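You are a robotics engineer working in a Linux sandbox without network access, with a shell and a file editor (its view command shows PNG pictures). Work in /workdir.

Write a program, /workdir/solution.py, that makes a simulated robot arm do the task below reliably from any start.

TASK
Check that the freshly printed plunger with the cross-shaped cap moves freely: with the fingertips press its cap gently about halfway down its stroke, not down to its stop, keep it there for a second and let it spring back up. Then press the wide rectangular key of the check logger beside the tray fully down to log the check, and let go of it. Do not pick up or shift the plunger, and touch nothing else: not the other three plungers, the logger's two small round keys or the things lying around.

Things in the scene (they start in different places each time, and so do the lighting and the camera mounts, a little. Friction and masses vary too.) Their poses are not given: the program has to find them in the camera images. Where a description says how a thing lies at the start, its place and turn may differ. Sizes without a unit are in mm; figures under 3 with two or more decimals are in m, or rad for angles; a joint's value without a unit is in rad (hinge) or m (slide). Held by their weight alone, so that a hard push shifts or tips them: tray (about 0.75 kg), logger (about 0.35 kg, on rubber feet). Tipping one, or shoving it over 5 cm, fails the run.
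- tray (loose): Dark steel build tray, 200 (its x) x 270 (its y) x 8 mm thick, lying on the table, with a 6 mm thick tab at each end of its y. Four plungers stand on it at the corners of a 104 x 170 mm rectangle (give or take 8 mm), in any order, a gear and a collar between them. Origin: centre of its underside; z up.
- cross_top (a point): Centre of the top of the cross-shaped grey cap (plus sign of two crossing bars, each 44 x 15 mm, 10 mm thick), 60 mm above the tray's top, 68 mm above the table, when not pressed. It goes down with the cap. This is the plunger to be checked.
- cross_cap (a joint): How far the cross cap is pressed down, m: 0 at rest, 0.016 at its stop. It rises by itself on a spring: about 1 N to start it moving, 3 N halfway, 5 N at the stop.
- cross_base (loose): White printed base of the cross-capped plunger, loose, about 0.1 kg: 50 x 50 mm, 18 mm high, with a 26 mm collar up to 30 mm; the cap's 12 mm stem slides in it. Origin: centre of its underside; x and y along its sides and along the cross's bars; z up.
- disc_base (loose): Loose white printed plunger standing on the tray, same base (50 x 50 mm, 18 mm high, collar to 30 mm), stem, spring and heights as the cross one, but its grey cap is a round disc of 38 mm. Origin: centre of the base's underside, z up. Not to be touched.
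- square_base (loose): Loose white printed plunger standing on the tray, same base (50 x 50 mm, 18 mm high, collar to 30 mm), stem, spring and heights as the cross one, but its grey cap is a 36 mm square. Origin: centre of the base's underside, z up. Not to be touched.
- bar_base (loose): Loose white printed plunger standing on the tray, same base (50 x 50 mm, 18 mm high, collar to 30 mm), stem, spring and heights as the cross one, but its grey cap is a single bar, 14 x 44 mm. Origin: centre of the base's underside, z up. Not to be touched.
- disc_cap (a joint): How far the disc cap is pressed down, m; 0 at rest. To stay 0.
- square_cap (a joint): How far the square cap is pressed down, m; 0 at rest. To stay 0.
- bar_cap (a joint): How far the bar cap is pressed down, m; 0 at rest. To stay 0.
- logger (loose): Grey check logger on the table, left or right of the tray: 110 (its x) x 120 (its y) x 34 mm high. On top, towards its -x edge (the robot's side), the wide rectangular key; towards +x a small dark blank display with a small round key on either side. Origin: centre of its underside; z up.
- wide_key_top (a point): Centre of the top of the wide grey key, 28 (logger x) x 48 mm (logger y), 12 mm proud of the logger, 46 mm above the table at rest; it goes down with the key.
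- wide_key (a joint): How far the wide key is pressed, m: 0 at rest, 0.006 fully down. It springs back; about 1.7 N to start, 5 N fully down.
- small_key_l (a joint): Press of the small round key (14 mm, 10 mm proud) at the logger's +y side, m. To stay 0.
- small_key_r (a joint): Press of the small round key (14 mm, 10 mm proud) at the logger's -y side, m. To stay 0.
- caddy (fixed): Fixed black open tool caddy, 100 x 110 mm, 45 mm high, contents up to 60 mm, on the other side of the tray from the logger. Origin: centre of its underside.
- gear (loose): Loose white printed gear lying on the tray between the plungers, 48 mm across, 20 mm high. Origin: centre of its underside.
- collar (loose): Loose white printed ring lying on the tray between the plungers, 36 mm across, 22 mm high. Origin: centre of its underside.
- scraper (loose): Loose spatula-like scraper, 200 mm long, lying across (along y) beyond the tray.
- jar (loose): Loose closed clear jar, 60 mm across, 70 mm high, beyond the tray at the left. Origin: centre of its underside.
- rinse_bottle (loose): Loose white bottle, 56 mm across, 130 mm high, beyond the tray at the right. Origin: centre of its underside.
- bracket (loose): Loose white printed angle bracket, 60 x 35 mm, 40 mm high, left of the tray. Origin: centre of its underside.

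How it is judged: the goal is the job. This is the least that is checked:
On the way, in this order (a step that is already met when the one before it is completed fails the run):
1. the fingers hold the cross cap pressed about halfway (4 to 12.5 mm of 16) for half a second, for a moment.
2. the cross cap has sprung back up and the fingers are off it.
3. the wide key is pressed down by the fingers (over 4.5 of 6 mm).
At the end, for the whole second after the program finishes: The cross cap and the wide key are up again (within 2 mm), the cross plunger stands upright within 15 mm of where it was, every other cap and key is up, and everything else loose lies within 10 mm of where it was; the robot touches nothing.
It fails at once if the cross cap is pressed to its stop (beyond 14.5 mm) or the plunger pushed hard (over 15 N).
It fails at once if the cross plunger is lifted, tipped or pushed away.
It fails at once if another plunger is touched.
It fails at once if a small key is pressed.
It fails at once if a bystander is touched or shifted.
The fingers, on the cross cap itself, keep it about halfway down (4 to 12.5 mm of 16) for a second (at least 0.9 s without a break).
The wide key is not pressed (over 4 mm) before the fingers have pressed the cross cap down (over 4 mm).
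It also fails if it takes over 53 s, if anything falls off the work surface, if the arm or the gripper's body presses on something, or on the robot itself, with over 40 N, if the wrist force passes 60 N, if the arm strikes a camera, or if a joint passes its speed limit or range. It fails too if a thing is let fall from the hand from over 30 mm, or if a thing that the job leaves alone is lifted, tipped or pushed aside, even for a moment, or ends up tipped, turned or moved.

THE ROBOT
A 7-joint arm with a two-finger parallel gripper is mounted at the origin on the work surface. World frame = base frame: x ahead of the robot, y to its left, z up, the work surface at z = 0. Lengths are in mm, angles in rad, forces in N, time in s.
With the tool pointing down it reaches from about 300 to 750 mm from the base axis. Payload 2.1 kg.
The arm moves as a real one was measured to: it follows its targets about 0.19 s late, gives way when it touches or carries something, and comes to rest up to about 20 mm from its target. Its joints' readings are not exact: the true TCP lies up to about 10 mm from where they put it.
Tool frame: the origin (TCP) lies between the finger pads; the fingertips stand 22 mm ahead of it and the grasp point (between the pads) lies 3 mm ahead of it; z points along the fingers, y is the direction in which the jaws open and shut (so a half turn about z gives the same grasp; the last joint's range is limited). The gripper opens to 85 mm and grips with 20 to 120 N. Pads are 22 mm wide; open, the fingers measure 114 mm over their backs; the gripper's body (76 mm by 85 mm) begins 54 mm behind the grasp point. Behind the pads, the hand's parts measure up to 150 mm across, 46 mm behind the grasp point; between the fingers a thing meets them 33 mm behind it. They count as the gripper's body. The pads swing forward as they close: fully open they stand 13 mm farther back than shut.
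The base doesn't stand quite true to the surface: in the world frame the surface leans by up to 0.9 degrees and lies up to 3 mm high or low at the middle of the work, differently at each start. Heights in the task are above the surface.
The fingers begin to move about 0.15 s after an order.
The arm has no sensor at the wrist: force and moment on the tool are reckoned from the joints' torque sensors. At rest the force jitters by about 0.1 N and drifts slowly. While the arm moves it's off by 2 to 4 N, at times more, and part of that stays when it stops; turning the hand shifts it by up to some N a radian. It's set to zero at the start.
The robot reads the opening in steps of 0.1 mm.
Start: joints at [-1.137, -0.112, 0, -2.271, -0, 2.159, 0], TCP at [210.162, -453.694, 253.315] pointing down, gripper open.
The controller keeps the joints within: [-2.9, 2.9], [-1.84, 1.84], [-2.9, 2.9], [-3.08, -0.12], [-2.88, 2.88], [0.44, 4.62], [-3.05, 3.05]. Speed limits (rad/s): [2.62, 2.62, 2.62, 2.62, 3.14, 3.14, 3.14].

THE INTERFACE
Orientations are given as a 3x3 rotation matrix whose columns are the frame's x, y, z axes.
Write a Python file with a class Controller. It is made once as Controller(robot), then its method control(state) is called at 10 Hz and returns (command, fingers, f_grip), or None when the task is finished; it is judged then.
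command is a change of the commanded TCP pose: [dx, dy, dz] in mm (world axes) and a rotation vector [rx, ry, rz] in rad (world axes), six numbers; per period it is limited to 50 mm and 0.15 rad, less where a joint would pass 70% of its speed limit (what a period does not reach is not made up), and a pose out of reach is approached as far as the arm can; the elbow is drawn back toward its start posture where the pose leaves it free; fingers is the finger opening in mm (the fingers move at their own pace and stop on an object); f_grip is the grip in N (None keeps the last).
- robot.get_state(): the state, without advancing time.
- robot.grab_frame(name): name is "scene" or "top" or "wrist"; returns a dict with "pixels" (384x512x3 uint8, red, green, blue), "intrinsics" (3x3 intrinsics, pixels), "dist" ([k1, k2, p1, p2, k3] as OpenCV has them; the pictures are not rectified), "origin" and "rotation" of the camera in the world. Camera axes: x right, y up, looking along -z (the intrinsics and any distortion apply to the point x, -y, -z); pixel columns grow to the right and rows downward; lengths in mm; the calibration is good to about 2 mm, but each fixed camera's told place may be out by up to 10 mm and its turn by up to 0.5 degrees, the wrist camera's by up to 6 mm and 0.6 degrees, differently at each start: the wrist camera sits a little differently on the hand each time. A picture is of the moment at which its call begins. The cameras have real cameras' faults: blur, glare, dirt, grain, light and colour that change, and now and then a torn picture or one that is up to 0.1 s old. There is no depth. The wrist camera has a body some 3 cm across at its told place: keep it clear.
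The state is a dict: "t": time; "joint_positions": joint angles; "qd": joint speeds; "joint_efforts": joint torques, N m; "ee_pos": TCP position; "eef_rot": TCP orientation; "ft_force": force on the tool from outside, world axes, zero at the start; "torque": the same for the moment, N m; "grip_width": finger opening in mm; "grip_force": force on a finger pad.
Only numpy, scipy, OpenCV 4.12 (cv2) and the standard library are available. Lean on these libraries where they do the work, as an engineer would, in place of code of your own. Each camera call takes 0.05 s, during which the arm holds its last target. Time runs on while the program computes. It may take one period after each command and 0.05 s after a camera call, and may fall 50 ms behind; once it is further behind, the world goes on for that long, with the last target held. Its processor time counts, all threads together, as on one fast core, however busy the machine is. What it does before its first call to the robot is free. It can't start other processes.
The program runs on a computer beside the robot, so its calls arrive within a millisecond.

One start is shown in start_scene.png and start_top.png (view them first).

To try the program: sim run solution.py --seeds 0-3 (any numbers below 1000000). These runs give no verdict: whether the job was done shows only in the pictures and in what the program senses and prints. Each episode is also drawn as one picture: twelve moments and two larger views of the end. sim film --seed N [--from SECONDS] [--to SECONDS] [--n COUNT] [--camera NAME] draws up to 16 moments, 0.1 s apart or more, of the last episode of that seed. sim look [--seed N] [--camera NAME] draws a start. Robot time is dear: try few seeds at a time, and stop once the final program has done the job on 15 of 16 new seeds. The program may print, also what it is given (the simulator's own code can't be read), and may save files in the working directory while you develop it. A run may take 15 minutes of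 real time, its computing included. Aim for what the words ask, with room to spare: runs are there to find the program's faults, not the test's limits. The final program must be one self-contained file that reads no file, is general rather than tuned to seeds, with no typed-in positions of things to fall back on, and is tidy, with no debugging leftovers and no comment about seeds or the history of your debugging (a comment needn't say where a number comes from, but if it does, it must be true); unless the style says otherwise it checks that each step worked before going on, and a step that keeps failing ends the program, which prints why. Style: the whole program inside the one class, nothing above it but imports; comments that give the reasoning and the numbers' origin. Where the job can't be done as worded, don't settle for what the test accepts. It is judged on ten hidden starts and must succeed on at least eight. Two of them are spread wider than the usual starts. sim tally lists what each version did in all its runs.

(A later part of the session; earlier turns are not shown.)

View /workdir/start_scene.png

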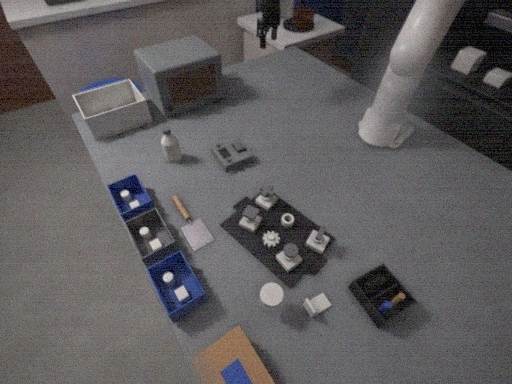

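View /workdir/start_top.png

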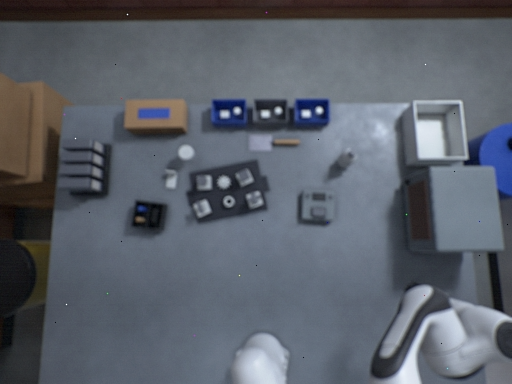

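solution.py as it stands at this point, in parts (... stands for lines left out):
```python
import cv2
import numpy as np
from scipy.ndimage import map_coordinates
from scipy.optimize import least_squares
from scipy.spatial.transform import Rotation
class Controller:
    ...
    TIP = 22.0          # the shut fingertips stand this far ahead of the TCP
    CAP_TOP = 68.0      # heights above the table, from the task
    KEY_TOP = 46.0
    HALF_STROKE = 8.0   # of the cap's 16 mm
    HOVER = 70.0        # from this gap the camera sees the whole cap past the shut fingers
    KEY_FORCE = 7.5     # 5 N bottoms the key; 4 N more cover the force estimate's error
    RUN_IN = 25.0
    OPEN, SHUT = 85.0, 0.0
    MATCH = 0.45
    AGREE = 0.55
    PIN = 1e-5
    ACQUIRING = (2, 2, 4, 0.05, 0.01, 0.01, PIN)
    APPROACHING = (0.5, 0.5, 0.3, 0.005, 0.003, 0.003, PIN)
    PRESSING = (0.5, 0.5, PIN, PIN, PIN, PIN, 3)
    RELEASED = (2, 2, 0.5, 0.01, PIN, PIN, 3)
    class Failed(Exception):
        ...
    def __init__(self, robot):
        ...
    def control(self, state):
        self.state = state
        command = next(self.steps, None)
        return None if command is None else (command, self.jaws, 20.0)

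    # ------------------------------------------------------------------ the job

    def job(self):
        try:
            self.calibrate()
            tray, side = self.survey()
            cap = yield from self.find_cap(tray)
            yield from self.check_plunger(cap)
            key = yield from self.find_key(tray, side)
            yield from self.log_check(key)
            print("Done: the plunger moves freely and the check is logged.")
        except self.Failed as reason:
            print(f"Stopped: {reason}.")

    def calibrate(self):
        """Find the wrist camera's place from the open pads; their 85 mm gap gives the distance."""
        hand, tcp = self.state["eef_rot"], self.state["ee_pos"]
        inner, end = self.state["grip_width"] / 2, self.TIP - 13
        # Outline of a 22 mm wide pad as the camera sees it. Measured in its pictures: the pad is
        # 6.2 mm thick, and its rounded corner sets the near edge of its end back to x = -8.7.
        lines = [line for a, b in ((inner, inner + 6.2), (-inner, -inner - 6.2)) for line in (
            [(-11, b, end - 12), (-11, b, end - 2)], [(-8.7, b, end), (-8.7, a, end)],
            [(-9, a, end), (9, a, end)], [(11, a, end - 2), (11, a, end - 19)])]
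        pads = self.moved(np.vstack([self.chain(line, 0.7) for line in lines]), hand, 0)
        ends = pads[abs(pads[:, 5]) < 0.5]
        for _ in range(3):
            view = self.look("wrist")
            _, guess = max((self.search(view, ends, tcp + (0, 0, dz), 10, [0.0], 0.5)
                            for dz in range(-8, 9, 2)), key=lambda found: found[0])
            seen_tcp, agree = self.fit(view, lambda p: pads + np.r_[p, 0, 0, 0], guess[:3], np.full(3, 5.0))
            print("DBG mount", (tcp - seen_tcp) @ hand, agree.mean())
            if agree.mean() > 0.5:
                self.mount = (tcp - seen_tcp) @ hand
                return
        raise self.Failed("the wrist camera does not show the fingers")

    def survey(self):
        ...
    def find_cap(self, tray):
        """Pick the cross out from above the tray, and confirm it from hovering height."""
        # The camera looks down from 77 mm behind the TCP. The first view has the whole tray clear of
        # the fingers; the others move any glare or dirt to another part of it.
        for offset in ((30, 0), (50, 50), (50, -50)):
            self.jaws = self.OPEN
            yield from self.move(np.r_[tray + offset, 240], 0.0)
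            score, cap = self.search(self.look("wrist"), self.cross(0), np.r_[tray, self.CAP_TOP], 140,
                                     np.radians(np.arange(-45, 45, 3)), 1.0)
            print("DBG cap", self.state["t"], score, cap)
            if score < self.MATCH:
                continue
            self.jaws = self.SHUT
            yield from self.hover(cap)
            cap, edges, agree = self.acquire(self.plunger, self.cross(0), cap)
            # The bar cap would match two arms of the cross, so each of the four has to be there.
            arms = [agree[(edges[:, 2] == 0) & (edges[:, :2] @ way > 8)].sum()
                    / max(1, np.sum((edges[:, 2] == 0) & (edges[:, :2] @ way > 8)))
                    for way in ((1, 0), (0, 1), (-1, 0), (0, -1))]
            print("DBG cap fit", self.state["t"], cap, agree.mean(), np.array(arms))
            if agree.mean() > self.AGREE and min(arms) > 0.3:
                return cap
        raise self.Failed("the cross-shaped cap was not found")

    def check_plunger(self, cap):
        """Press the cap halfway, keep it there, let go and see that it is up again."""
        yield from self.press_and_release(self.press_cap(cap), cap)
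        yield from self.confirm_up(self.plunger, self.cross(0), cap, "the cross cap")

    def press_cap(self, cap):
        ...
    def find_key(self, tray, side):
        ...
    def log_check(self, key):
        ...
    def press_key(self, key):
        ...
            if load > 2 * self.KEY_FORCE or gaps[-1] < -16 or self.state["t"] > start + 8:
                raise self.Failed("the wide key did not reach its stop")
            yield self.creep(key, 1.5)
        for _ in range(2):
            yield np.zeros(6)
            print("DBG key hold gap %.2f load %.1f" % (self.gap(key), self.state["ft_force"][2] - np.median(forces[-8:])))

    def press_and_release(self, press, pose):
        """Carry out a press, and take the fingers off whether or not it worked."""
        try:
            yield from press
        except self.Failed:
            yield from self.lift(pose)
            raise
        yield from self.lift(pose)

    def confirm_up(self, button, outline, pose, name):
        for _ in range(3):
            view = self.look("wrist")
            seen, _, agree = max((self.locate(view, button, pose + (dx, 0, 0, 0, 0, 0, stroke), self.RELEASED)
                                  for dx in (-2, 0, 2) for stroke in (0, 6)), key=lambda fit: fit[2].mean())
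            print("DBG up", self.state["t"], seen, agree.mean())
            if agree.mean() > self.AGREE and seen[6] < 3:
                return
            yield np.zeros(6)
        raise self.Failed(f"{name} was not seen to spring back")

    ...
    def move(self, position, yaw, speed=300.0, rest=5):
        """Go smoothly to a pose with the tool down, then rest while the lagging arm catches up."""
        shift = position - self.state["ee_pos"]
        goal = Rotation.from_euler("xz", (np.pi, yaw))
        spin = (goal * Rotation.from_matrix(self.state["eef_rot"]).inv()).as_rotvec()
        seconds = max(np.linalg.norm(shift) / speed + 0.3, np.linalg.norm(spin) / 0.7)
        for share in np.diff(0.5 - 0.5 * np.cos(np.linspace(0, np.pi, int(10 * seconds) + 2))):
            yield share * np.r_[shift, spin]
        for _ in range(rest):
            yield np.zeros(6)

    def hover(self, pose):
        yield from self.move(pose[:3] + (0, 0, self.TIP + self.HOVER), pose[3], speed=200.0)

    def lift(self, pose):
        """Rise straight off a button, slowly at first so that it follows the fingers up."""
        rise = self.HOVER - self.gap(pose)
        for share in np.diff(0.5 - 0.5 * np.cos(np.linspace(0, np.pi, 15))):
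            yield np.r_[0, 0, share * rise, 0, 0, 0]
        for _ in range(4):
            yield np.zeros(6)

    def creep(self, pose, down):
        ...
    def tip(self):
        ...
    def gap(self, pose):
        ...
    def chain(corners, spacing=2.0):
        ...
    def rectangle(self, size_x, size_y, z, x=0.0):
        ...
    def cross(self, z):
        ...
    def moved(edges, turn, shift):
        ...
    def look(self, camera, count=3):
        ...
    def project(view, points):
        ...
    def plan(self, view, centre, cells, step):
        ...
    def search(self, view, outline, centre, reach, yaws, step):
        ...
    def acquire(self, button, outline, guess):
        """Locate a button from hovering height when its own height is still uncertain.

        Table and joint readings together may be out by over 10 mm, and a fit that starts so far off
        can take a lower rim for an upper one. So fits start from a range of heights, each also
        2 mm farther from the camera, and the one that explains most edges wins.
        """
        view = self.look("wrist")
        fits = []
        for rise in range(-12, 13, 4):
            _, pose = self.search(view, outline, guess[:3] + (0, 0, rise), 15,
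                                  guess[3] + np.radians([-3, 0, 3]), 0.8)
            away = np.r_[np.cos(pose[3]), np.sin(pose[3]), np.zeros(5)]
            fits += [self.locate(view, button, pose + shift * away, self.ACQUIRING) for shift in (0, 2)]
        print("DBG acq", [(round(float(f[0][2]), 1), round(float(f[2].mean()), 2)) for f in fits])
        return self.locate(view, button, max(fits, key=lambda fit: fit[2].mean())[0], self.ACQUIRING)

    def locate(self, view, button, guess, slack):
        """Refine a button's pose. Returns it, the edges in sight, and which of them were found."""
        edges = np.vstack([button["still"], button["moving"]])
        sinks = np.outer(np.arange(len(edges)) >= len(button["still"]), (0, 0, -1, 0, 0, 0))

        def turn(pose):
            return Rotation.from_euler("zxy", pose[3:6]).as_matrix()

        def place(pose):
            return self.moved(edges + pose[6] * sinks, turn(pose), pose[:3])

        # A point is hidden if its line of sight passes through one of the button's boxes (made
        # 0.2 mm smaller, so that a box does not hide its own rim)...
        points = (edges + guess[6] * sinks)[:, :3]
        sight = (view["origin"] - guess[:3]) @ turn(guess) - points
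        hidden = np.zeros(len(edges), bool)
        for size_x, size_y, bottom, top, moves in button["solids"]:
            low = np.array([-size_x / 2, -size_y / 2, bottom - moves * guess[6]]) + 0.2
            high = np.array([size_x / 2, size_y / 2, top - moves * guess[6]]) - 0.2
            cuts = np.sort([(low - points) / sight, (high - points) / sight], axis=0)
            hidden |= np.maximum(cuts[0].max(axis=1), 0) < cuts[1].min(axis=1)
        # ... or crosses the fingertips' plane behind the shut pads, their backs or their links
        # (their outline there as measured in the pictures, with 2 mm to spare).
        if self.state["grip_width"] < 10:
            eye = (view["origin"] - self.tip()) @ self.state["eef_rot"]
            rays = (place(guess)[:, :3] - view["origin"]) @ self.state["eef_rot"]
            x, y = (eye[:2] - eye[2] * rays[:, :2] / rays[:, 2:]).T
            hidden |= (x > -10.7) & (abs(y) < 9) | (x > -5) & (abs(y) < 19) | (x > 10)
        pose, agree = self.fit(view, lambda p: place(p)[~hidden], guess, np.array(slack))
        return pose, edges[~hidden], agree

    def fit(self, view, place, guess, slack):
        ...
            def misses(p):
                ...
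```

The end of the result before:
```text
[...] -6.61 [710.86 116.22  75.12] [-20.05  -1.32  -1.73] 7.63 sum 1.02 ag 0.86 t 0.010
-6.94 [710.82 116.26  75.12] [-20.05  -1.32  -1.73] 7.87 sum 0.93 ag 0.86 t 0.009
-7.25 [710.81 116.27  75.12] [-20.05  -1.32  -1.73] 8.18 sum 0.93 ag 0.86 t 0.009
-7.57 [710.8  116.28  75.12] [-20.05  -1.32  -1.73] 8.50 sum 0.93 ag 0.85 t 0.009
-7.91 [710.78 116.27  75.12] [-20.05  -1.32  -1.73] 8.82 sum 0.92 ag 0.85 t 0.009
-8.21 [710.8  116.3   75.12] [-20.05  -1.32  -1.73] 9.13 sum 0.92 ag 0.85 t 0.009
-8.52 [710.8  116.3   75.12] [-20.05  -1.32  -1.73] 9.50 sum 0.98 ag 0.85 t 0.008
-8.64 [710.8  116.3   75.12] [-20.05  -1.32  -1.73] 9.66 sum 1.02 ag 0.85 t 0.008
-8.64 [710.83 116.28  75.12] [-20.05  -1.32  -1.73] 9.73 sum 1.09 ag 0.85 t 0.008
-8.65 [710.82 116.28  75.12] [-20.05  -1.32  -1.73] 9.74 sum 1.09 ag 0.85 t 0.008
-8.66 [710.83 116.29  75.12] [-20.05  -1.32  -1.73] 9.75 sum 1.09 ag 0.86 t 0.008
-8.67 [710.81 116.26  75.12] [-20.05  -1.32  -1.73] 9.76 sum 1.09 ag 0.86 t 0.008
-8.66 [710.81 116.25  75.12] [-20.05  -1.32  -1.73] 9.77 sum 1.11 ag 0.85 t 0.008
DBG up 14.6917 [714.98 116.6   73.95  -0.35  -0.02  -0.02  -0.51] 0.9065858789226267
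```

```bash
cd /workdir; python3 - <<'E'
s=open('solution.py').read()
def sub(a,b,new):
    global s
    i=s.index(a);j=s.index(b,i);s=s[:i]+new+s[j:]
sub('    def job(','    def calibrate','''    def job(self):
        try:
            self.calibrate()
            tray, side = self.survey()
            yield from self.twice(lambda: self.check_plunger(tray))
            yield from self.twice(lambda: self.log_check(tray, side))
            print("Done: the plunger moves freely and the check is logged.")
        except self.Failed as reason:
            print(f"Stopped: {reason}.")

    def twice(self, step):
        """Give a step a second try; a failed step always leaves the fingers clear of everything."""
        try:
            yield from step()
        except self.Failed as reason:
            print(f"Trying again: {reason}.")
            yield from step()

''')
sub('    def check_plunger(','    def press_and_release','''    def check_plunger(self, tray):
        """Press the cap halfway, keep it there, let go and see that it is up again."""
        cap = yield from self.find_cap(tray)
        yield from self.press_and_release(self.press_cap(cap), cap)
        yield from self.confirm_up(self.plunger, cap, "the cross cap")

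    def press_cap(self, cap):
        """Go down to half the stroke and stand still there, following the plunger in the pictures.

        Each picture of the sunken cap tells at what gap the fingers met it. The median of those,
        with the present gap, gives a depth that one stale or torn picture cannot upset.
        """
        yield from self.run_in(cap)
        forces, rests, touches, held = [], [], [0.0], []
        deadline, arrived = self.state["t"] + 10, None
        while arrived is None or self.state["t"] < arrived + self.HOLD:
            gap = self.gap(cap)
            # While well clear, the fit refines height and lean. Then those are pinned and the stroke
            # is freed; what it reads before the fingers can be touching is its zero.
            clear = gap > 15
            rest = np.median(rests) if rests else 0.0
            depth = np.median(touches[-5:]) - gap
            guess = np.r_[cap[:6], 0.0 if clear else rest + max(depth, 0.0)]
            seen, _, agree = self.locate(self.look("wrist", 1), self.plunger, guess,
                                         self.APPROACHING if clear else self.PRESSING)
            stroke = seen[6] - rest
            if agree.mean() > self.AGREE:
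                cap = seen
                if 6 < gap <= 15:
                    rests.append(seen[6])
                elif stroke > 1:
                    touches.append(stroke + gap)
                if arrived is not None:
                    held.append(stroke)
            if gap > 6 or not forces:
                forces.append(self.state["ft_force"][2])
            load = self.state["ft_force"][2] - np.median(forces[-8:])
            print("DBG %.2f gap %.2f depth %.2f stroke %.2f rest %.2f load %.1f agree %.2f" % (self.state["t"], gap, depth, stroke, rest, load, agree.mean()), cap[:3], np.degrees(cap[4:6]), self.tip()[:2] - cap[:2])
            # The spring gives 3 N at halfway and the estimate may add 4 N, so 10 N means a jam.
            if load > 10 or (arrived is None and self.state["t"] > deadline):
                raise self.Failed("the cap does not go down freely")
            # The lagging arm runs on by about 1 mm. Whatever the pictures say, it goes no farther
            # than 9 mm below the cap's located top, which keeps it off the stop.
            if arrived is None and (depth > self.HALF_STROKE - 1 or gap < -9):
                arrived = self.state["t"]
            pace = np.clip(0.17 * (self.HALF_STROKE - depth), 0.7, 2.0)
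            yield self.creep(cap, pace) if arrived is None else np.zeros(6)
        print("DBG HELD", np.round(held, 1))
        if len(held) < 3 or abs(np.median(held) - self.HALF_STROKE) > 3:
            raise self.Failed("the cap was not seen to stay about halfway down")

    def find_key(self, tray, side):
        """Find the logger from above its side of the tray, and its key from hovering height."""
        outline = np.vstack([self.panel, self.rectangle(110, 120, -12, x=28)])
        for way, offset in ((side, (-80, 300)), (side, (-10, 350)), (-side, (-80, 300))):
            self.jaws = self.OPEN
            spot = tray + (offset[0], way * offset[1])
            yield from self.move(np.r_[spot, 290], 0.0)
            score, key = self.search(self.look("wrist"), outline, np.r_[spot - (40, 0), self.KEY_TOP], 170,
                                     np.radians(np.arange(-48, 49, 3)), 1.5)
            print("DBG key", self.state["t"], score, key)
            if score < self.MATCH:
                continue
            # A quarter turn lays the fingertips' long side along the key's, leaves the display in
            # sight, and puts the camera on the tray's side, away from whatever stands farther out.
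            self.jaws = self.SHUT
            yield from self.hover(key, key[3] + way * np.pi / 2)
            key, _, agree = self.acquire(self.key, self.panel, key)
            print("DBG key fit", key, agree.mean())
            if agree.mean() > self.AGREE:
                return key
        raise self.Failed("the logger's wide key was not found")

    def log_check(self, tray, side):
        """Press the wide key to its stop, let go and see that it is up again."""
        key = yield from self.find_key(tray, side)
        yield from self.press_and_release(self.press_key(key), key)
        yield from self.confirm_up(self.key, key, "the wide key")

    def press_key(self, key):
        """Go down until the fingers stand still although the push keeps growing: the key's stop."""
        yield from self.run_in(key)
        forces, gaps = [], []
        deadline = self.state["t"] + 8
        while True:
            gaps.append(self.gap(key))
            if gaps[-1] > 10 or not forces:
                forces.append(self.state["ft_force"][2])
            load = self.state["ft_force"][2] - np.median(forces[-8:])
            print("DBG key gap %.2f load %.1f" % (gaps[-1], load), self.tip()[:2] - key[:2], self.state["ft_force"][:2])
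            if load > self.KEY_FORCE and np.ptp(gaps[-4:]) < 0.4:
                break
            if load > 2 * self.KEY_FORCE or gaps[-1] < -16 or self.state["t"] > deadline:
                raise self.Failed("the wide key did not reach its stop")
            yield self.creep(key, 1.5)
        yield from self.wait(2)
        print("DBG KEYSTOP gap %.2f load %.1f" % (self.gap(key), self.state["ft_force"][2] - np.median(forces[-8:])))

''')
s=s.replace("confirm_up(self, button, outline, pose, name)","confirm_up(self, button, pose, name)")
s=s.replace('''(self.locate(view, button, pose + (dx, 0, 0, 0, 0, 0, stroke), self.RELEASED)
                                  for dx in (-2, 0, 2) for stroke in (0, 6)), key=lambda fit: fit[2].mean())''',
'''(self.locate(view, button, np.r_[self.shifted(pose, shift)[:6], stroke], self.RELEASED)
                                  for shift in (-2, 0, 2) for stroke in (0, 6)), key=lambda fit: fit[2].mean())''')
s=s.replace('''            away = np.r_[np.cos(pose[3]), np.sin(pose[3]), np.zeros(5)]
''','').replace("pose + shift * away","self.shifted(pose, shift)")
s=s.replace('''    def locate(''','''    def shifted(self, pose, distance):
        """The pose slid away from the wrist camera, which is along the tool's x."""
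        return pose + np.r_[distance * self.state["eef_rot"][:2, 0], np.zeros(5)]

    def locate(''')
s=s.replace("yield from self.hover(cap)","yield from self.hover(cap, cap[3])")
sub('    def hover(','    def lift','''    def wait(self, periods):
        for _ in range(periods):
            yield np.zeros(6)

    def hover(self, pose, yaw):
        yield from self.move(pose[:3] + (0, 0, self.TIP + self.HOVER), yaw, speed=200.0)

    def run_in(self, pose):
        """Come down to where the slow approach begins, keeping the hand's turn."""
        yaw = np.arctan2(self.state["eef_rot"][1, 0], self.state["eef_rot"][0, 0])
        yield from self.move(pose[:3] + (0, 0, self.TIP + self.RUN_IN), yaw, speed=100.0, rest=0)

''')
s=s.replace('''        for _ in range(rest):
            yield np.zeros(6)
''','''        yield from self.wait(rest)
''').replace('''        for _ in range(4):
            yield np.zeros(6)
''','''        yield from self.wait(4)
''').replace("/ 0.7)","/ 0.8)").replace("    RUN_IN =","    HOLD = 1.3\n    RUN_IN =")
open('solution.py','w').write(s)
E
mv data/r*.pkl old/; cat solution.py rec.py > dev.py; sim run dev.py --seeds 7-9 > o.txt; cat o.txt
```

```text
seed 7: ran (28.12 s, 1.43 s of it while the program computed)
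  peaks (forces smoothed over 0.04 s; joint_speed as a share of its limit): {'wrist_N': 2.98, 'joint_speed': 0.31}
  printed:
    DBG mount [ 0.92 -1.95  2.09] 0.916467554716845
    DBG tray top 0.7392006516456604 [605.    72.     0.    -0.16   0.     0.     0.  ]
    DBG cap 3.45 0.6042491793632507 [560.     7.    68.    -0.73   0.     0.     0.  ]
    DBG acq [(71.1, 0.88), (71.3, 0.54), (71.2, 0.88), (71.4, 0.54), (71.2, 0.88), (71.3, 0.88), (71.3, 0.88), (71.2, 0.88), (71.5, 0.87), (71.7, 0.67), (71.4, 0.88), (71.6, 0.67), (71.4, 0.88), (71.3, 0.88)]
    DBG cap fit 5.4083 [560.05   7.02  71.38  -0.78   0.    -0.02  -0.  ] 0.8744724545656671 [0.93 0.91 0.72 0.9 ]
    DBG 6.58 gap 36.49 depth -36.49 stroke -0.00 rest 0.00 load 0.0 agree 0.88 [559.78   7.84  71.85] [-0.05 -1.25] [-3.56 -1.13]
    DBG 6.72 gap 29.85 depth -29.85 stroke -0.00 rest 0.00 load -0.7 agree 0.89 [559.6    8.1   72.12] [-0.24 -1.33] [-4.58 -1.27]
    DBG 6.88 gap 27.93 depth -27.93 stroke -0.00 rest 0.00 load 0.0 agree 0.90 [559.51   8.2   72.21] [-0.32 -1.34] [-4.17 -1.3 ]
    DBG 7.03 gap 27.01 depth -27.01 stroke -0.00 rest 0.00 load 0.0 agree 0.90 [559.46   8.27  72.31] [-0.31 -1.38] [-3.65 -1.18]
    DBG 7.17 gap 25.33 depth -25.33 stroke -0.00 rest 0.00 load 0.7 agree 0.89 [559.45   8.32  72.37] [-0.34 -1.36] [-3.36 -1.  ]
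    DBG 7.33 gap 23.12 depth -23.12 stroke -0.00 rest 0.00 load 0.2 agree 0.88 [559.35   8.39  72.46] [-0.33 -1.39] [-3.06 -0.86]
    DBG 7.47 gap 20.80 depth -20.80 stroke -0.00 rest 0.00 load 0.3 agree 0.89 [559.34   8.45  72.33] [-0.36 -1.38] [-2.88 -0.74]
    DBG 7.62 gap 18.83 depth -18.83 stroke -0.00 rest 0.00 load 0.3 agree 0.88 [559.33   8.48  72.23] [-0.33 -1.42] [-2.69 -0.65]
    DBG 7.78 gap 16.91 depth -16.91 stroke -0.00 rest 0.00 load 0.3 agree 0.86 [559.28   8.54  72.22] [-0.39 -1.42] [-2.48 -0.55]
    DBG 7.92 gap 14.93 depth -14.93 stroke -0.35 rest 0.00 load -0.6 agree 0.86 [559.21   8.63  72.22] [-0.39 -1.42] [-2.23 -0.53]
    DBG 8.07 gap 12.93 depth -12.93 stroke 0.04 rest -0.35 load -1.4 agree 0.84 [559.15   8.61  72.22] [-0.39 -1.42] [-2.02 -0.41]
    DBG 8.22 gap 10.91 depth -10.91 stroke -0.04 rest -0.33 load -1.8 agree 0.84 [559.11   8.69  72.22] [-0.39 -1.42] [-1.84 -0.4 ]
    DBG 8.38 gap 8.90 depth -8.90 stroke -0.06 rest -0.35 load -0.3 agree 0.85 [559.01   8.72  72.22] [-0.39 -1.42] [-1.61 -0.35]
    DBG 8.53 gap 6.90 depth -6.90 stroke -0.12 rest -0.36 load 0.2 agree 0.84 [559.     8.79  72.22] [-0.39 -1.42] [-1.48 -0.34]
    DBG 8.68 gap 4.90 depth -4.90 stroke -0.16 rest -0.37 load -0.1 agree 0.85 [558.98   8.82  72.22] [-0.39 -1.42] [-1.35 -0.28]
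    DBG 8.82 gap 2.91 depth -2.91 stroke -0.10 rest -0.37 load -1.7 agree 0.85 [558.97   8.85  72.22] [-0.39 -1.42] [-1.24 -0.21]
    DBG 8.97 gap 1.18 depth -1.18 stroke 0.74 rest -0.37 load 0.2 agree 0.85 [558.93   8.85  72.22] [-0.39 -1.42] [-1.13 -0.17]
    DBG 9.12 gap 0.39 depth -0.39 stroke 1.51 rest -0.37 load 0.0 agree 0.85 [558.93   8.88  72.22] [-0.39 -1.42] [-1.05 -0.19]
    DBG 9.28 gap -0.50 depth 1.46 stroke 2.37 rest -0.37 load 0.4 agree 0.86 [559.08   8.93  72.22] [-0.39 -1.42] [-1.03 -0.21]
    DBG 9.43 gap -1.60 depth 3.46 stroke 3.48 rest -0.37 load 0.7 agree 0.85 [559.17   8.97  72.22] [-0.39 -1.42] [-1.   -0.21]
    DBG 9.57 gap -2.54 depth 4.41 stroke 4.44 rest -0.37 load 1.6 agree 0.84 [559.28   9.02  72.22] [-0.39 -1.42] [-1.01 -0.22]
    DBG 9.72 gap -3.17 depth 5.05 stroke 5.14 rest -0.37 load 2.7 agree 0.85 [559.37   9.01  72.22] [-0.39 -1.42] [-1.02 -0.2 ]
    DBG 9.88 gap -3.59 depth 5.50 stroke 5.52 rest -0.37 load 3.0 agree 0.85 [559.39   9.    72.22] [-0.39 -1.42] [-0.94 -0.16]
    DBG 10.03 gap -4.06 depth 5.96 stroke 6.08 rest -0.37 load 3.2 agree 0.85 [559.5    9.    72.22] [-0.39 -1.42] [-0.98 -0.13]
    DBG 10.18 gap -4.54 depth 6.47 stroke 6.55 rest -0.37 load 2.2 agree 0.84 [559.55   9.04  72.22] [-0.39 -1.42] [-0.96 -0.15]
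    DBG 10.32 gap -5.08 depth 7.04 stroke 7.09 rest -0.37 load 2.3 agree 0.85 [559.64   9.08  72.22] [-0.39 -1.42] [-0.99 -0.19]
    DBG 10.47 gap -5.57 depth 7.57 stroke 7.64 rest -0.37 load 2.2 agree 0.84 [559.71   9.1   72.22] [-0.39 -1.42] [-1.01 -0.18]
    DBG 10.62 gap -5.79 depth 7.81 stroke 7.80 rest -0.37 load 2.1 agree 0.84 [559.68   9.13  72.22] [-0.39 -1.42] [-0.96 -0.22]
    DBG 10.78 gap -5.80 depth 7.82 stroke 7.77 rest -0.37 load 2.2 agree 0.84 [559.66   9.14  72.22] [-0.39 -1.42] [-0.95 -0.19]
    DBG 10.93 gap -5.81 depth 7.82 stroke 7.85 rest -0.37 load 2.4 agree 0.84 [559.69   9.13  72.22] [-0.39 -1.42] [-0.98 -0.2 ]
    DBG 11.07 gap -5.82 depth 7.84 stroke 7.80 rest -0.37 load 2.2 agree 0.84 [559.67   9.14  72.22] [-0.39 -1.42] [-0.95 -0.22]
    DBG 11.22 gap -5.82 depth 7.83 stroke 7.81 rest -0.37 load 2.2 agree 0.85 [559.67   9.14  72.22] [-0.39 -1.42] [-0.96 -0.2 ]
    DBG 11.38 gap -5.82 depth 7.80 stroke 7.79 rest -0.37 load 2.2 agree 0.84 [559.66   9.13  72.22] [-0.39 -1.42] [-0.93 -0.19]
    DBG 11.53 gap -5.83 depth 7.81 stroke 7.86 rest -0.37 load 2.1 agree 0.84 [559.68   9.12  72.22] [-0.39 -1.42] [-0.97 -0.17]
    DBG HELD [7.6 7.8 7.8 7.8 7.8 7.8 7.8 7.9]
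    DBG up 13.475 [562.59   7.45  71.11  -0.78   0.    -0.02  -0.86] 0.3232854238873372
    DBG up 13.7833 [560.98   5.93  71.23  -0.79   0.    -0.02  -0.94] 0.28196315837980257
    DBG up 14.0833 [563.03   8.02  71.35  -0.79   0.    -0.02  -0.89] 0.35563970669353817
    Trying again: the cross cap was not seen to spring back.
    DBG cap 15.8833 0.5740095376968384 [568.     8.    68.    -0.79   0.     0.     0.  ]
    DBG acq [(71.3, 0.87), (67.4, 0.59), (71.4, 0.87), (70.6, 0.7), (71.4, 0.87), (71.4, 0.87), (71.5, 0.87), (71.5, 0.87), (71.5, 0.88), (71.5, 0.65), (71.6, 0.87), (71.7, 0.65), (71.7, 0.88), (71.5, 0.88)]
    DBG cap fit 17.8167 [567.65   7.52  71.65  -0.79   0.    -0.03  -0.  ] 0.8757180610203995 [0.91 0.91 0.7  0.86]
    DBG 18.99 gap 36.30 depth -36.30 stroke -0.00 rest 0.00 load 0.0 agree 0.87 [567.38   8.36  72.16] [ 0.02 -1.3 ] [-3.36 -2.06]
    DBG 19.14 gap 29.80 depth -29.80 stroke -0.00 rest 0.00 load 0.3 agree 0.88 [567.28   8.64  72.41] [-0.21 -1.26] [-4.69 -1.82]
    DBG 19.29 gap 27.95 depth -27.95 stroke -0.00 rest 0.00 load 0.2 agree 0.90 [567.14   8.69  72.48] [-0.25 -1.4 ] [-4.34 -1.47]
    DBG 19.44 gap 27.07 depth -27.07 stroke -0.00 rest 0.00 load 0.3 agree 0.89 [567.09   8.76  72.66] [-0.26 -1.41] [-3.82 -1.17]
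    DBG 19.59 gap 25.27 depth -25.27 stroke -0.00 rest 0.00 load 0.0 agree 0.90 [567.01   8.87  72.88] [-0.29 -1.41] [-3.47 -0.95]
    DBG 19.74 gap 22.85 depth -22.85 stroke -0.00 rest 0.00 load 0.7 agree 0.88 [567.03   8.98  72.92] [-0.38 -1.34] [-3.3  -0.77]
    DBG 19.89 gap 20.57 depth -20.57 stroke -0.00 rest 0.00 load 0.5 agree 0.88 [567.05   9.02  72.6 ] [-0.31 -1.44] [-3.16 -0.6 ]
    DBG 20.04 gap 18.80 depth -18.80 stroke -0.00 rest 0.00 load 1.3 agree 0.88 [567.06   9.01  72.48] [-0.35 -1.41] [-2.98 -0.38]
    DBG 20.19 gap 16.91 depth -16.91 stroke -0.00 rest 0.00 load 1.5 agree 0.85 [566.99   9.05  72.48] [-0.4  -1.43] [-2.72 -0.22]
    DBG 20.34 gap 14.89 depth -14.89 stroke -0.43 rest 0.00 load -0.1 agree 0.84 [566.88   9.17  72.48] [-0.4  -1.43] [-2.46 -0.16]
    DBG 20.49 gap 12.88 depth -12.88 stroke -0.14 rest -0.43 load 1.7 agree 0.86 [566.77   9.17  72.48] [-0.4  -1.43] [-2.2  -0.06]
    DBG 20.64 gap 10.87 depth -10.87 stroke -0.02 rest -0.50 load 0.8 agree 0.85 [566.72   9.23  72.48] [-0.4  -1.43] [-2.01  0.01]
    DBG 20.79 gap 8.83 depth -8.83 stroke 0.04 rest -0.52 load 0.5 agree 0.84 [566.75   9.26  72.48] [-0.4  -1.43] [-1.92  0.1 ]
    DBG 20.94 gap 6.84 depth -6.84 stroke 0.14 rest -0.50 load -0.4 agree 0.87 [566.74   9.31  72.48] [-0.4  -1.43] [-1.78  0.14]
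    DBG 21.09 gap 4.83 depth -4.83 stroke -0.02 rest -0.48 load -0.8 agree 0.85 [566.73   9.35  72.48] [-0.4  -1.43] [-1.66  0.16]
    DBG 21.24 gap 2.83 depth -2.83 stroke -0.03 rest -0.48 load 0.2 agree 0.88 [566.65   9.37  72.48] [-0.4  -1.43] [-1.49  0.22]
    DBG 21.39 gap 1.10 depth -1.10 stroke 0.92 rest -0.48 load 1.0 agree 0.86 [566.68   9.44  72.48] [-0.4  -1.43] [-1.42  0.19]
    DBG 21.54 gap 0.31 depth -0.31 stroke 1.69 rest -0.48 load 1.1 agree 0.87 [566.67   9.42  72.48] [-0.4  -1.43] [-1.36  0.26]
    DBG 21.69 gap -0.56 depth 1.56 stroke 2.62 rest -0.48 load 0.6 agree 0.85 [566.85   9.48  72.48] [-0.4  -1.43] [-1.37  0.22]
    DBG 21.84 gap -1.66 depth 3.66 stroke 3.65 rest -0.48 load 1.2 agree 0.86 [566.95   9.56  72.48] [-0.4  -1.43] [-1.36  0.19]
    DBG 21.99 gap -2.59 depth 4.58 stroke 4.71 rest -0.48 load 1.2 agree 0.84 [567.06   9.55  72.48] [-0.4  -1.43] [-1.37  0.22]
    DBG 22.14 gap -3.19 depth 5.19 stroke 5.31 rest -0.48 load 0.6 agree 0.85 [567.07   9.5   72.48] [-0.4  -1.43] [-1.28  0.27]
    DBG 22.29 gap -3.63 depth 5.68 stroke 5.70 rest -0.48 load 1.2 agree 0.85 [567.14   9.54  72.48] [-0.4  -1.43] [-1.28  0.27]
    DBG 22.44 gap -4.08 depth 6.16 stroke 6.15 rest -0.48 load 1.9 agree 0.86 [567.2    9.57  72.48] [-0.4  -1.43] [-1.26  0.24]
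    DBG 22.59 gap -4.59 depth 6.67 stroke 6.62 rest -0.48 load 2.0 agree 0.86 [567.22   9.58  72.48] [-0.4  -1.43] [-1.22  0.25]
    DBG 22.74 gap -5.09 depth 7.17 stroke 7.10 rest -0.48 load 1.6 agree 0.86 [567.31   9.65  72.48] [-0.4  -1.43] [-1.22  0.19]
    DBG 22.89 gap -5.60 depth 7.67 stroke 7.64 rest -0.48 load 2.4 agree 0.85 [567.37   9.68  72.48] [-0.4  -1.43] [-1.24  0.16]
    DBG 23.04 gap -5.83 depth 7.86 stroke 7.90 rest -0.48 load 2.5 agree 0.86 [567.37   9.69  72.48] [-0.4  -1.43] [-1.23  0.17]
    DBG 23.19 gap -5.84 depth 7.87 stroke 7.86 rest -0.48 load 2.5 agree 0.86 [567.35   9.69  72.48] [-0.4  -1.43] [-1.21  0.15]
    DBG 23.34 gap -5.84 depth 7.86 stroke 7.85 rest -0.48 load 2.4 agree 0.86 [567.36   9.7   72.48] [-0.4  -1.43] [-1.22  0.15]
    DBG 23.49 gap -5.85 depth 7.87 stroke 7.85 rest -0.48 load 2.3 agree 0.86 [567.35   9.7   72.48] [-0.4  -1.43] [-1.22  0.16]
    DBG 23.64 gap -5.84 depth 7.86 stroke 7.91 rest -0.48 load 2.1 agree 0.85 [567.36   9.68  72.48] [-0.4  -1.43] [-1.23  0.17]
    DBG 23.79 gap -5.84 depth 7.86 stroke 7.92 rest -0.48 load 2.1 agree 0.85 [567.37   9.69  72.48] [-0.4  -1.43] [-1.23  0.17]
    DBG 23.94 gap -5.84 depth 7.86 stroke 7.92 rest -0.48 load 1.9 agree 0.85 [567.37   9.69  72.48] [-0.4  -1.43] [-1.23  0.16]
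    DBG HELD [7.6 7.9 7.9 7.9 7.8 7.9 7.9 7.9]
    DBG up 25.8917 [569.13   6.18  71.55  -0.79   0.    -0.03  -0.94] 0.26672713096086353
    DBG up 26.2 [569.05   6.15  71.54  -0.79   0.    -0.03  -1.3 ] 0.25787307054846315
    DBG up 26.5167 [569.03   6.12  71.58  -0.79   0.    -0.03  -1.23] 0.26331240299811504
    Stopped: the cross cap was not seen to spring back.
    data/r26896.pkl
seed 8: ran (25.54 s, 1.19 s of it while the program computed)
  peaks (forces smoothed over 0.04 s; joint_speed as a share of its limit): {'wrist_N': 11.09, 'joint_speed': 0.35}
  printed:
    DBG mount [-0.58 -2.57  1.79] 0.8477434652299713
    DBG tray top 0.7585316896438599 [521.     8.     0.     0.16   0.     0.     0.  ]
    DBG cap 3.2083 0.7242022156715393 [584.   -76.    68.    -0.05   0.     0.     0.  ]
    DBG acq [(71.7, 0.84), (71.7, 0.84), (71.8, 0.84), (71.8, 0.84), (71.9, 0.84), (71.9, 0.84), (71.6, 0.86), (71.5, 0.86), (71.7, 0.87), (71.7, 0.87), (71.9, 0.87), (71.8, 0.87), (75.8, 0.54), (71.9, 0.87)]
    DBG cap fit 5.0667 [583.91 -72.95  71.72  -0.03  -0.01  -0.01  -0.  ] 0.8671766070917319 [0.95 0.9  0.82 0.9 ]
    DBG 6.22 gap 33.74 depth -33.74 stroke -0.00 rest 0.00 load 0.0 agree 0.84 [583.62 -72.13  71.86] [-0.57 -0.74] [ 2.91 -2.58]
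    DBG 6.37 gap 26.92 depth -26.92 stroke -0.00 rest 0.00 load 0.3 agree 0.83 [583.51 -72.07  72.02] [-0.52 -0.86] [ 3.43 -2.64]
    DBG 6.52 gap 25.26 depth -25.26 stroke -0.00 rest 0.00 load 0.7 agree 0.86 [583.39 -71.96  72.03] [-0.49 -0.95] [ 3.94 -2.76]
    DBG 6.67 gap 24.68 depth -24.68 stroke -0.00 rest 0.00 load 0.3 agree 0.85 [583.33 -71.92  72.12] [-0.47 -0.96] [ 3.93 -2.61]
    DBG 6.82 gap 23.14 depth -23.14 stroke -0.00 rest 0.00 load -0.1 agree 0.84 [583.3  -71.91  72.19] [-0.49 -0.97] [ 3.33 -2.34]
    DBG 6.97 gap 21.01 depth -21.01 stroke -0.00 rest 0.00 load 0.0 agree 0.83 [583.3  -71.87  72.13] [-0.53 -0.99] [ 2.61 -2.11]
    DBG 7.12 gap 18.94 depth -18.94 stroke -0.00 rest 0.00 load 0.6 agree 0.83 [583.31 -71.89  72.03] [-0.54 -1.02] [ 1.99 -1.9 ]
    DBG 7.27 gap 17.01 depth -17.01 stroke -0.00 rest 0.00 load -0.6 agree 0.82 [583.35 -71.9   71.75] [-0.55 -1.04] [ 1.49 -1.7 ]
    DBG 7.42 gap 15.34 depth -15.34 stroke -0.00 rest 0.00 load 1.2 agree 0.81 [583.22 -71.7   72.07] [-0.48 -1.12] [ 1.28 -1.73]
    DBG 7.57 gap 13.07 depth -13.07 stroke -0.25 rest 0.00 load 1.5 agree 0.81 [583.13 -71.7   72.07] [-0.48 -1.12] [ 1.08 -1.58]
    DBG 7.72 gap 11.09 depth -11.09 stroke 0.13 rest -0.25 load 1.1 agree 0.78 [583.18 -71.77  72.07] [-0.48 -1.12] [ 0.81 -1.37]
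    DBG 7.87 gap 9.10 depth -9.10 stroke 0.01 rest -0.18 load 0.5 agree 0.82 [583.09 -71.77  72.07] [-0.48 -1.12] [ 0.71 -1.25]
    DBG 8.02 gap 7.12 depth -7.12 stroke -0.20 rest -0.17 load 0.2 agree 0.80 [583.05 -71.67  72.07] [-0.48 -1.12] [ 0.6  -1.22]
    DBG 8.17 gap 5.13 depth -5.13 stroke 0.05 rest -0.21 load -0.2 agree 0.82 [583.06 -71.62  72.07] [-0.48 -1.12] [ 0.46 -1.18]
    DBG 8.32 gap 3.16 depth -3.16 stroke -0.17 rest -0.21 load -1.1 agree 0.79 [583.01 -71.6   72.07] [-0.48 -1.12] [ 0.42 -1.11]
    DBG 8.47 gap 1.16 depth -1.16 stroke -0.06 rest -0.21 load 0.3 agree 0.80 [582.98 -71.59  72.07] [-0.48 -1.12] [ 0.36 -1.03]
    DBG 8.62 gap 0.15 depth -0.15 stroke 1.00 rest -0.21 load 1.0 agree 0.82 [582.97 -71.53  72.07] [-0.48 -1.12] [ 0.39 -1.11]
    DBG 8.77 gap -0.51 depth 0.51 stroke 1.68 rest -0.21 load 1.3 agree 0.82 [582.97 -71.53  72.07] [-0.48 -1.12] [ 0.39 -1.05]
    DBG 8.92 gap -1.44 depth 2.02 stroke 2.59 rest -0.21 load 1.0 agree 0.80 [582.96 -71.51  72.07] [-0.48 -1.12] [ 0.4  -1.09]
    DBG 9.07 gap -2.44 depth 3.59 stroke 3.61 rest -0.21 load 1.0 agree 0.80 [582.94 -71.5   72.07] [-0.48 -1.12] [ 0.42 -1.07]
    DBG 9.22 gap -3.24 depth 4.40 stroke 4.46 rest -0.21 load 1.2 agree 0.79 [582.97 -71.47  72.07] [-0.48 -1.12] [ 0.38 -1.09]
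    DBG 9.37 gap -3.77 depth 4.94 stroke 5.02 rest -0.21 load 1.4 agree 0.79 [582.97 -71.44  72.07] [-0.48 -1.12] [ 0.39 -1.13]
    DBG 9.52 gap -4.21 depth 5.38 stroke 5.43 rest -0.21 load 1.0 agree 0.78 [582.96 -71.43  72.07] [-0.48 -1.12] [ 0.4  -1.09]
    DBG 9.67 gap -4.66 depth 5.88 stroke 5.88 rest -0.21 load 1.0 agree 0.80 [582.94 -71.42  72.07] [-0.48 -1.12] [ 0.42 -1.1 ]
    DBG 9.82 gap -5.14 depth 6.36 stroke 6.31 rest -0.21 load 2.1 agree 0.81 [582.91 -71.41  72.07] [-0.48 -1.12] [ 0.45 -1.11]
    DBG 9.97 gap -5.62 depth 6.84 stroke 6.79 rest -0.21 load 1.7 agree 0.81 [582.9  -71.4   72.07] [-0.48 -1.12] [ 0.46 -1.1 ]
    DBG 10.12 gap -6.10 depth 7.32 stroke 7.30 rest -0.21 load 2.1 agree 0.79 [582.92 -71.39  72.07] [-0.48 -1.12] [ 0.44 -1.09]
    DBG 10.27 gap -6.58 depth 7.78 stroke 7.84 rest -0.21 load 2.6 agree 0.79 [582.93 -71.37  72.07] [-0.48 -1.12] [ 0.42 -1.09]
    DBG 10.42 gap -6.79 depth 7.99 stroke 8.06 rest -0.21 load 2.4 agree 0.78 [582.94 -71.36  72.07] [-0.48 -1.12] [ 0.41 -1.1 ]
    DBG 10.57 gap -6.79 depth 7.99 stroke 8.00 rest -0.21 load 2.5 agree 0.79 [582.92 -71.36  72.07] [-0.48 -1.12] [ 0.44 -1.09]
    DBG 10.72 gap -6.80 depth 8.02 stroke 7.99 rest -0.21 load 2.8 agree 0.79 [582.91 -71.35  72.07] [-0.48 -1.12] [ 0.44 -1.09]
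    DBG 10.87 gap -6.81 depth 8.03 stroke 8.01 rest -0.21 load 2.6 agree 0.78 [582.91 -71.35  72.07] [-0.48 -1.12] [ 0.44 -1.1 ]
    DBG 11.02 gap -6.82 depth 8.04 stroke 8.01 rest -0.21 load 2.8 agree 0.79 [582.92 -71.35  72.07] [-0.48 -1.12] [ 0.43 -1.11]
    DBG 11.17 gap -6.82 depth 8.01 stroke 8.01 rest -0.21 load 2.6 agree 0.79 [582.91 -71.35  72.07] [-0.48 -1.12] [ 0.45 -1.11]
    DBG 11.32 gap -6.83 depth 8.02 stroke 8.01 rest -0.21 load 2.5 agree 0.79 [582.91 -71.35  72.07] [-0.48 -1.12] [ 0.45 -1.1 ]
    DBG HELD [7.8 8.1 8.  8.  8.  8.  8.  8. ]
    DBG up 13.2667 [587.35 -71.7   71.79  -0.03  -0.01  -0.01   0.1 ] 0.8632643208044805
    DBG key 15.2167 0.6791877746582031 [ 380.  -350.5   46.    -0.1    0.     0.     0. ]
    DBG acq [(35.7, 0.58), (36.8, 0.5), (37.2, 0.58), (37.2, 0.61), (44.3, 0.87), (45.0, 0.69), (44.7, 0.87), (44.7, 0.86), (44.7, 0.88), (44.6, 0.87), (44.8, 0.87), (44.7, 0.87), (58.0, 0.58), (61.3, 0.58)]
    DBG key fit [ 381.16 -350.11   43.95   -0.13   -0.04   -0.01    0.  ] 0.8698508316115391
    DBG key gap 31.83 load 0.0 [-1.12  1.83] [-0.92  3.51]
    DBG key gap 26.52 load -0.5 [-0.98  1.86] [-0.03  2.86]
    DBG key gap 23.84 load 0.3 [-0.92  1.74] [-1.94  2.92]
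    DBG key gap 22.76 load 0.1 [-0.79  1.53] [-1.53  3.  ]
    DBG key gap 22.16 load -0.2 [-0.64  1.31] [-2.21  3.04]
    DBG key gap 21.39 load -0.3 [-0.51  1.11] [-1.83  2.9 ]
    DBG key gap 20.20 load 0.1 [-0.46  1.03] [-2.57  2.88]
    DBG key gap 18.72 load 0.0 [-0.44  0.97] [-1.05  2.09]
    DBG key gap 17.08 load 0.0 [-0.45  0.96] [-0.15  1.65]
    DBG key gap 15.47 load -0.1 [-0.45  0.93] [-1.16  0.32]
    DBG key gap 13.90 load 0.0 [-0.46  0.89] [-0.69  0.63]
    DBG key gap 12.38 load -0.4 [-0.45  0.88] [-0.92  2.04]
    DBG key gap 10.91 load -0.6 [-0.43  0.84] [-1.18  3.61]
    DBG key gap 9.42 load 0.2 [-0.44  0.83] [-1.17  2.59]
    DBG key gap 8.06 load 2.7 [-0.43  0.8 ] [-1.67  3.26]
    DBG key gap 7.58 load 3.0 [-0.43  0.81] [-1.68  3.3 ]
    DBG key gap 7.28 load 3.2 [-0.41  0.81] [-1.95  3.26]
    DBG key gap 6.65 load 2.6 [-0.41  0.79] [-2.23  2.16]
    DBG key gap 5.72 load 2.8 [-0.4  0.8] [-1.56  2.68]
    DBG key gap 4.72 load 3.3 [-0.4   0.79] [-1.65  3.11]
    DBG key gap 3.82 load 3.4 [-0.4   0.77] [-1.52  3.86]
    DBG key gap 2.99 load 3.6 [-0.38  0.79] [-2.11  3.22]
    DBG key gap 2.22 load 8.5 [-0.38  0.76] [-3.76  4.4 ]
    DBG key gap 2.23 load 8.9 [-0.37  0.75] [-3.63  4.4 ]
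    DBG key gap 2.21 load 9.0 [-0.37  0.76] [-3.79  4.38]
    DBG key gap 2.22 load 9.1 [-0.37  0.74] [-4.05  4.09]
    DBG KEYSTOP gap 2.17 load 10.3
    DBG up 23.9833 [ 382.24 -350.41   44.88   -0.12   -0.04   -0.01   -2.46] 0.8514616277416371
    Done: the plunger moves freely and the check is logged.
    data/r68161.pkl
seed 9: ran (26.03 s, 1.28 s of it while the program computed)
  peaks (forces smoothed over 0.04 s; joint_speed as a share of its limit): {'wrist_N': 11.25, 'joint_speed': 0.35}
  printed:
    DBG mount [0.89 2.03 1.81] 0.9264773997296624
    DBG tray top 0.7660695314407349 [601.    28.     0.     0.16   0.     0.     0.  ]
    DBG cap 3.425 0.7464518547058105 [641.   115.    68.     0.52   0.     0.     0.  ]
    DBG acq [(70.2, 0.87), (70.3, 0.74), (70.3, 0.87), (70.3, 0.73), (70.4, 0.87), (70.3, 0.87), (70.5, 0.87), (70.4, 0.87), (70.7, 0.87), (70.6, 0.87), (70.8, 0.87), (70.7, 0.87), (70.8, 0.87), (70.7, 0.87)]
    DBG cap fit 5.275 [637.98 116.78  70.41   0.53  -0.03  -0.01  -0.  ] 0.8696501579744259 [0.95 0.95 0.73 0.82]
    DBG 6.41 gap 33.16 depth -33.16 stroke -0.00 rest 0.00 load 0.0 agree 0.85 [637.52 118.02  70.75] [-1.22 -0.48] [ 4.51 -2.11]
    DBG 6.56 gap 26.06 depth -26.06 stroke -0.00 rest 0.00 load -0.5 agree 0.89 [637.42 118.27  70.66] [-1.22 -0.53] [ 4.7  -1.84]
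    DBG 6.71 gap 24.85 depth -24.85 stroke -0.00 rest 0.00 load 0.0 agree 0.89 [637.36 118.31  70.52] [-1.16 -0.57] [ 4.98 -1.62]
    DBG 6.86 gap 24.17 depth -24.17 stroke -0.00 rest 0.00 load 0.2 agree 0.87 [637.27 118.3   70.6 ] [-1.14 -0.61] [ 4.94 -1.21]
    DBG 7.01 gap 22.51 depth -22.51 stroke -0.00 rest 0.00 load 0.0 agree 0.85 [637.31 118.31  70.63] [-1.1  -0.58] [ 4.11 -0.93]
    DBG 7.16 gap 20.66 depth -20.66 stroke -0.00 rest 0.00 load -0.4 agree 0.86 [637.29 118.26  70.69] [-0.97 -0.58] [ 3.17 -0.7 ]
    DBG 7.31 gap 18.75 depth -18.75 stroke -0.00 rest 0.00 load -0.3 agree 0.86 [637.24 118.31  70.74] [-1.01 -0.6 ] [ 2.38 -0.63]
    DBG 7.46 gap 16.79 depth -16.79 stroke -0.00 rest 0.00 load -0.0 agree 0.84 [637.19 118.24  70.68] [-0.93 -0.65] [ 1.81 -0.48]
    DBG 7.61 gap 14.88 depth -14.88 stroke -0.29 rest 0.00 load 0.8 agree 0.84 [637.06 118.29  70.68] [-0.93 -0.65] [ 1.47 -0.44]
    DBG 7.76 gap 12.89 depth -12.89 stroke 0.01 rest -0.29 load 0.7 agree 0.84 [637.05 118.29  70.68] [-0.93 -0.65] [ 1.13 -0.37]
    DBG 7.91 gap 10.91 depth -10.91 stroke 0.14 rest -0.29 load -0.7 agree 0.81 [637.06 118.36  70.68] [-0.93 -0.65] [ 0.85 -0.36]
    DBG 8.06 gap 8.93 depth -8.93 stroke 0.10 rest -0.28 load -0.4 agree 0.80 [637.06 118.37  70.68] [-0.93 -0.65] [ 0.64 -0.29]
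    DBG 8.21 gap 6.97 depth -6.97 stroke 0.06 rest -0.23 load 0.1 agree 0.81 [637.01 118.42  70.68] [-0.93 -0.65] [ 0.53 -0.27]
    DBG 8.36 gap 4.97 depth -4.97 stroke -0.09 rest -0.18 load 0.1 agree 0.81 [637.   118.48  70.68] [-0.93 -0.65] [ 0.41 -0.27]
    DBG 8.51 gap 3.01 depth -3.01 stroke 0.09 rest -0.18 load 0.1 agree 0.79 [636.98 118.52  70.68] [-0.93 -0.65] [ 0.35 -0.26]
    DBG 8.66 gap 1.11 depth -1.11 stroke 0.11 rest -0.18 load 1.0 agree 0.78 [637.   118.53  70.68] [-0.93 -0.65] [ 0.29 -0.23]
    DBG 8.81 gap 0.34 depth -0.34 stroke 0.84 rest -0.18 load 2.2 agree 0.78 [636.97 118.5   70.68] [-0.93 -0.65] [ 0.29 -0.19]
    DBG 8.96 gap -0.35 depth 0.35 stroke 1.60 rest -0.18 load 1.5 agree 0.80 [636.94 118.57  70.68] [-0.93 -0.65] [ 0.32 -0.26]
    DBG 9.11 gap -1.37 depth 1.99 stroke 2.54 rest -0.18 load 2.7 agree 0.79 [636.95 118.55  70.68] [-0.93 -0.65] [ 0.29 -0.23]
    DBG 9.26 gap -2.38 depth 3.55 stroke 3.61 rest -0.18 load 3.4 agree 0.82 [636.95 118.59  70.68] [-0.93 -0.65] [ 0.29 -0.27]
    DBG 9.41 gap -3.15 depth 4.35 stroke 4.31 rest -0.18 load 2.9 agree 0.81 [636.91 118.58  70.68] [-0.93 -0.65] [ 0.32 -0.25]
    DBG 9.56 gap -3.67 depth 4.84 stroke 4.84 rest -0.18 load 3.2 agree 0.81 [636.93 118.6   70.68] [-0.93 -0.65] [ 0.3  -0.26]
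    DBG 9.71 gap -4.11 depth 5.28 stroke 5.26 rest -0.18 load 3.6 agree 0.82 [636.92 118.62  70.68] [-0.93 -0.65] [ 0.29 -0.28]
    DBG 9.86 gap -4.58 depth 5.75 stroke 5.69 rest -0.18 load 4.2 agree 0.83 [636.91 118.62  70.68] [-0.93 -0.65] [ 0.29 -0.28]
    DBG 10.01 gap -5.04 depth 6.21 stroke 6.15 rest -0.18 load 3.2 agree 0.83 [636.89 118.62  70.68] [-0.93 -0.65] [ 0.32 -0.26]
    DBG 10.16 gap -5.54 depth 6.70 stroke 6.63 rest -0.18 load 3.5 agree 0.82 [636.88 118.65  70.68] [-0.93 -0.65] [ 0.31 -0.3 ]
    DBG 10.31 gap -6.01 depth 7.13 stroke 7.25 rest -0.18 load 3.4 agree 0.81 [636.9  118.69  70.68] [-0.93 -0.65] [ 0.3  -0.34]
    DBG 10.46 gap -6.47 depth 7.59 stroke 7.64 rest -0.18 load 3.4 agree 0.82 [636.88 118.7   70.68] [-0.93 -0.65] [ 0.31 -0.34]
    DBG 10.61 gap -6.67 depth 7.79 stroke 7.84 rest -0.18 load 3.4 agree 0.82 [636.88 118.68  70.68] [-0.93 -0.65] [ 0.32 -0.31]
    DBG 10.76 gap -6.72 depth 7.88 stroke 7.90 rest -0.18 load 3.5 agree 0.82 [636.87 118.69  70.68] [-0.93 -0.65] [ 0.3  -0.31]
    DBG 10.91 gap -6.73 depth 7.90 stroke 7.95 rest -0.18 load 3.5 agree 0.82 [636.87 118.71  70.68] [-0.93 -0.65] [ 0.33 -0.33]
    DBG 11.06 gap -6.76 depth 7.95 stroke 7.93 rest -0.18 load 3.4 agree 0.82 [636.86 118.69  70.68] [-0.93 -0.65] [ 0.32 -0.32]
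    DBG 11.21 gap -6.79 depth 7.96 stroke 7.98 rest -0.18 load 3.5 agree 0.82 [636.86 118.7   70.68] [-0.93 -0.65] [ 0.32 -0.32]
    DBG 11.36 gap -6.81 depth 8.00 stroke 8.01 rest -0.18 load 3.7 agree 0.82 [636.86 118.72  70.68] [-0.93 -0.65] [ 0.34 -0.35]
    DBG 11.51 gap -6.83 depth 8.02 stroke 7.98 rest -0.18 load 3.7 agree 0.82 [636.84 118.69  70.68] [-0.93 -0.65] [ 0.34 -0.31]
    DBG HELD [7.6 7.8 7.9 7.9 7.9 8.  8.  8. ]
    DBG up 13.4583 [640.69 118.9   70.53   0.53  -0.03  -0.01  -0.33] 0.8774298859312871
    DBG key 15.9583 0.7064008712768555 [ 418.   -302.     46.      0.16    0.      0.      0.  ]
    DBG acq [(35.7, 0.47), (36.0, 0.45), (45.8, 0.88), (36.0, 0.5), (45.6, 0.89), (45.9, 0.84), (45.5, 0.89), (46.0, 0.84), (45.6, 0.89), (45.9, 0.86), (45.6, 0.89), (46.1, 0.85), (52.7, 0.55), (53.2, 0.57)]
    DBG key fit [ 421.89 -303.26   45.39    0.15   -0.05   -0.02    0.  ] 0.8935746540921018
    DBG key gap 31.72 load 0.0 [-1.88  1.99] [-0.99 -1.01]
    DBG key gap 26.58 load 0.4 [-1.8   1.97] [-1.1   0.15]
    DBG key gap 23.95 load 0.0 [-1.75  1.87] [-0.59 -0.9 ]
    DBG key gap 22.87 load 0.3 [-1.58  1.68] [-1.04 -0.27]
    DBG key gap 22.26 load 0.5 [-1.37  1.5 ] [-0.56 -0.47]
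    DBG key gap 21.44 load 0.8 [-1.2   1.36] [-1.92 -0.39]
    DBG key gap 20.23 load 0.7 [-1.09  1.31] [-1.69 -2.12]
    DBG key gap 18.72 load 0.9 [-1.05  1.28] [-0.08 -0.56]
    DBG key gap 17.10 load -0.2 [-1.02  1.27] [ 0.74 -0.6 ]
    DBG key gap 15.46 load 0.8 [-1.02  1.26] [ 0.17 -1.73]
    DBG key gap 13.89 load 0.8 [-0.99  1.24] [ 0.18 -1.74]
    DBG key gap 12.37 load 0.1 [-0.97  1.22] [-0.22 -1.2 ]
    DBG key gap 10.88 load -1.5 [-0.95  1.2 ] [-1.18 -0.54]
    DBG key gap 9.40 load -2.0 [-0.93  1.18] [-1.11 -0.36]
    DBG key gap 8.02 load 1.3 [-0.92  1.14] [-1.18  0.05]
    DBG key gap 7.53 load 1.9 [-0.92  1.15] [-1.33  0.54]
    DBG key gap 7.25 load 1.6 [-0.91  1.12] [-1.66  1.29]
    DBG key gap 6.61 load 2.1 [-0.9   1.12] [-1.9   1.01]
    DBG key gap 5.68 load 2.2 [-0.91  1.11] [-2.54  1.08]
    DBG key gap 4.69 load 2.5 [-0.89  1.11] [-2.26  1.45]
    DBG key gap 3.79 load 3.0 [-0.88  1.11] [-2.79  1.7 ]
    DBG key gap 2.94 load 3.8 [-0.9   1.09] [-2.    1.02]
    DBG key gap 2.19 load 8.4 [-0.89  1.06] [-2.93  2.49]
    DBG key gap 2.20 load 8.5 [-0.85  1.05] [-3.81  2.79]
    DBG key gap 2.18 load 8.3 [-0.86  1.06] [-3.95  2.49]
    DBG key gap 2.18 load 8.6 [-0.87  1.05] [-3.75  2.72]
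    DBG KEYSTOP gap 2.14 load 9.8
    DBG up 24.4333 [ 424.14 -304.27   46.4     0.17   -0.05   -0.02    0.37] 0.85077310814493
    Done: the plunger moves freely and the check is logged.
    data/r40968.pkl
seed 7 drawn, picture: /workdir/pics/film_11_7.png
seed 8 drawn, picture: /workdir/pics/film_11_8.png
seed 9 drawn, picture: /workdir/pics/film_11_9.png
3 run
```

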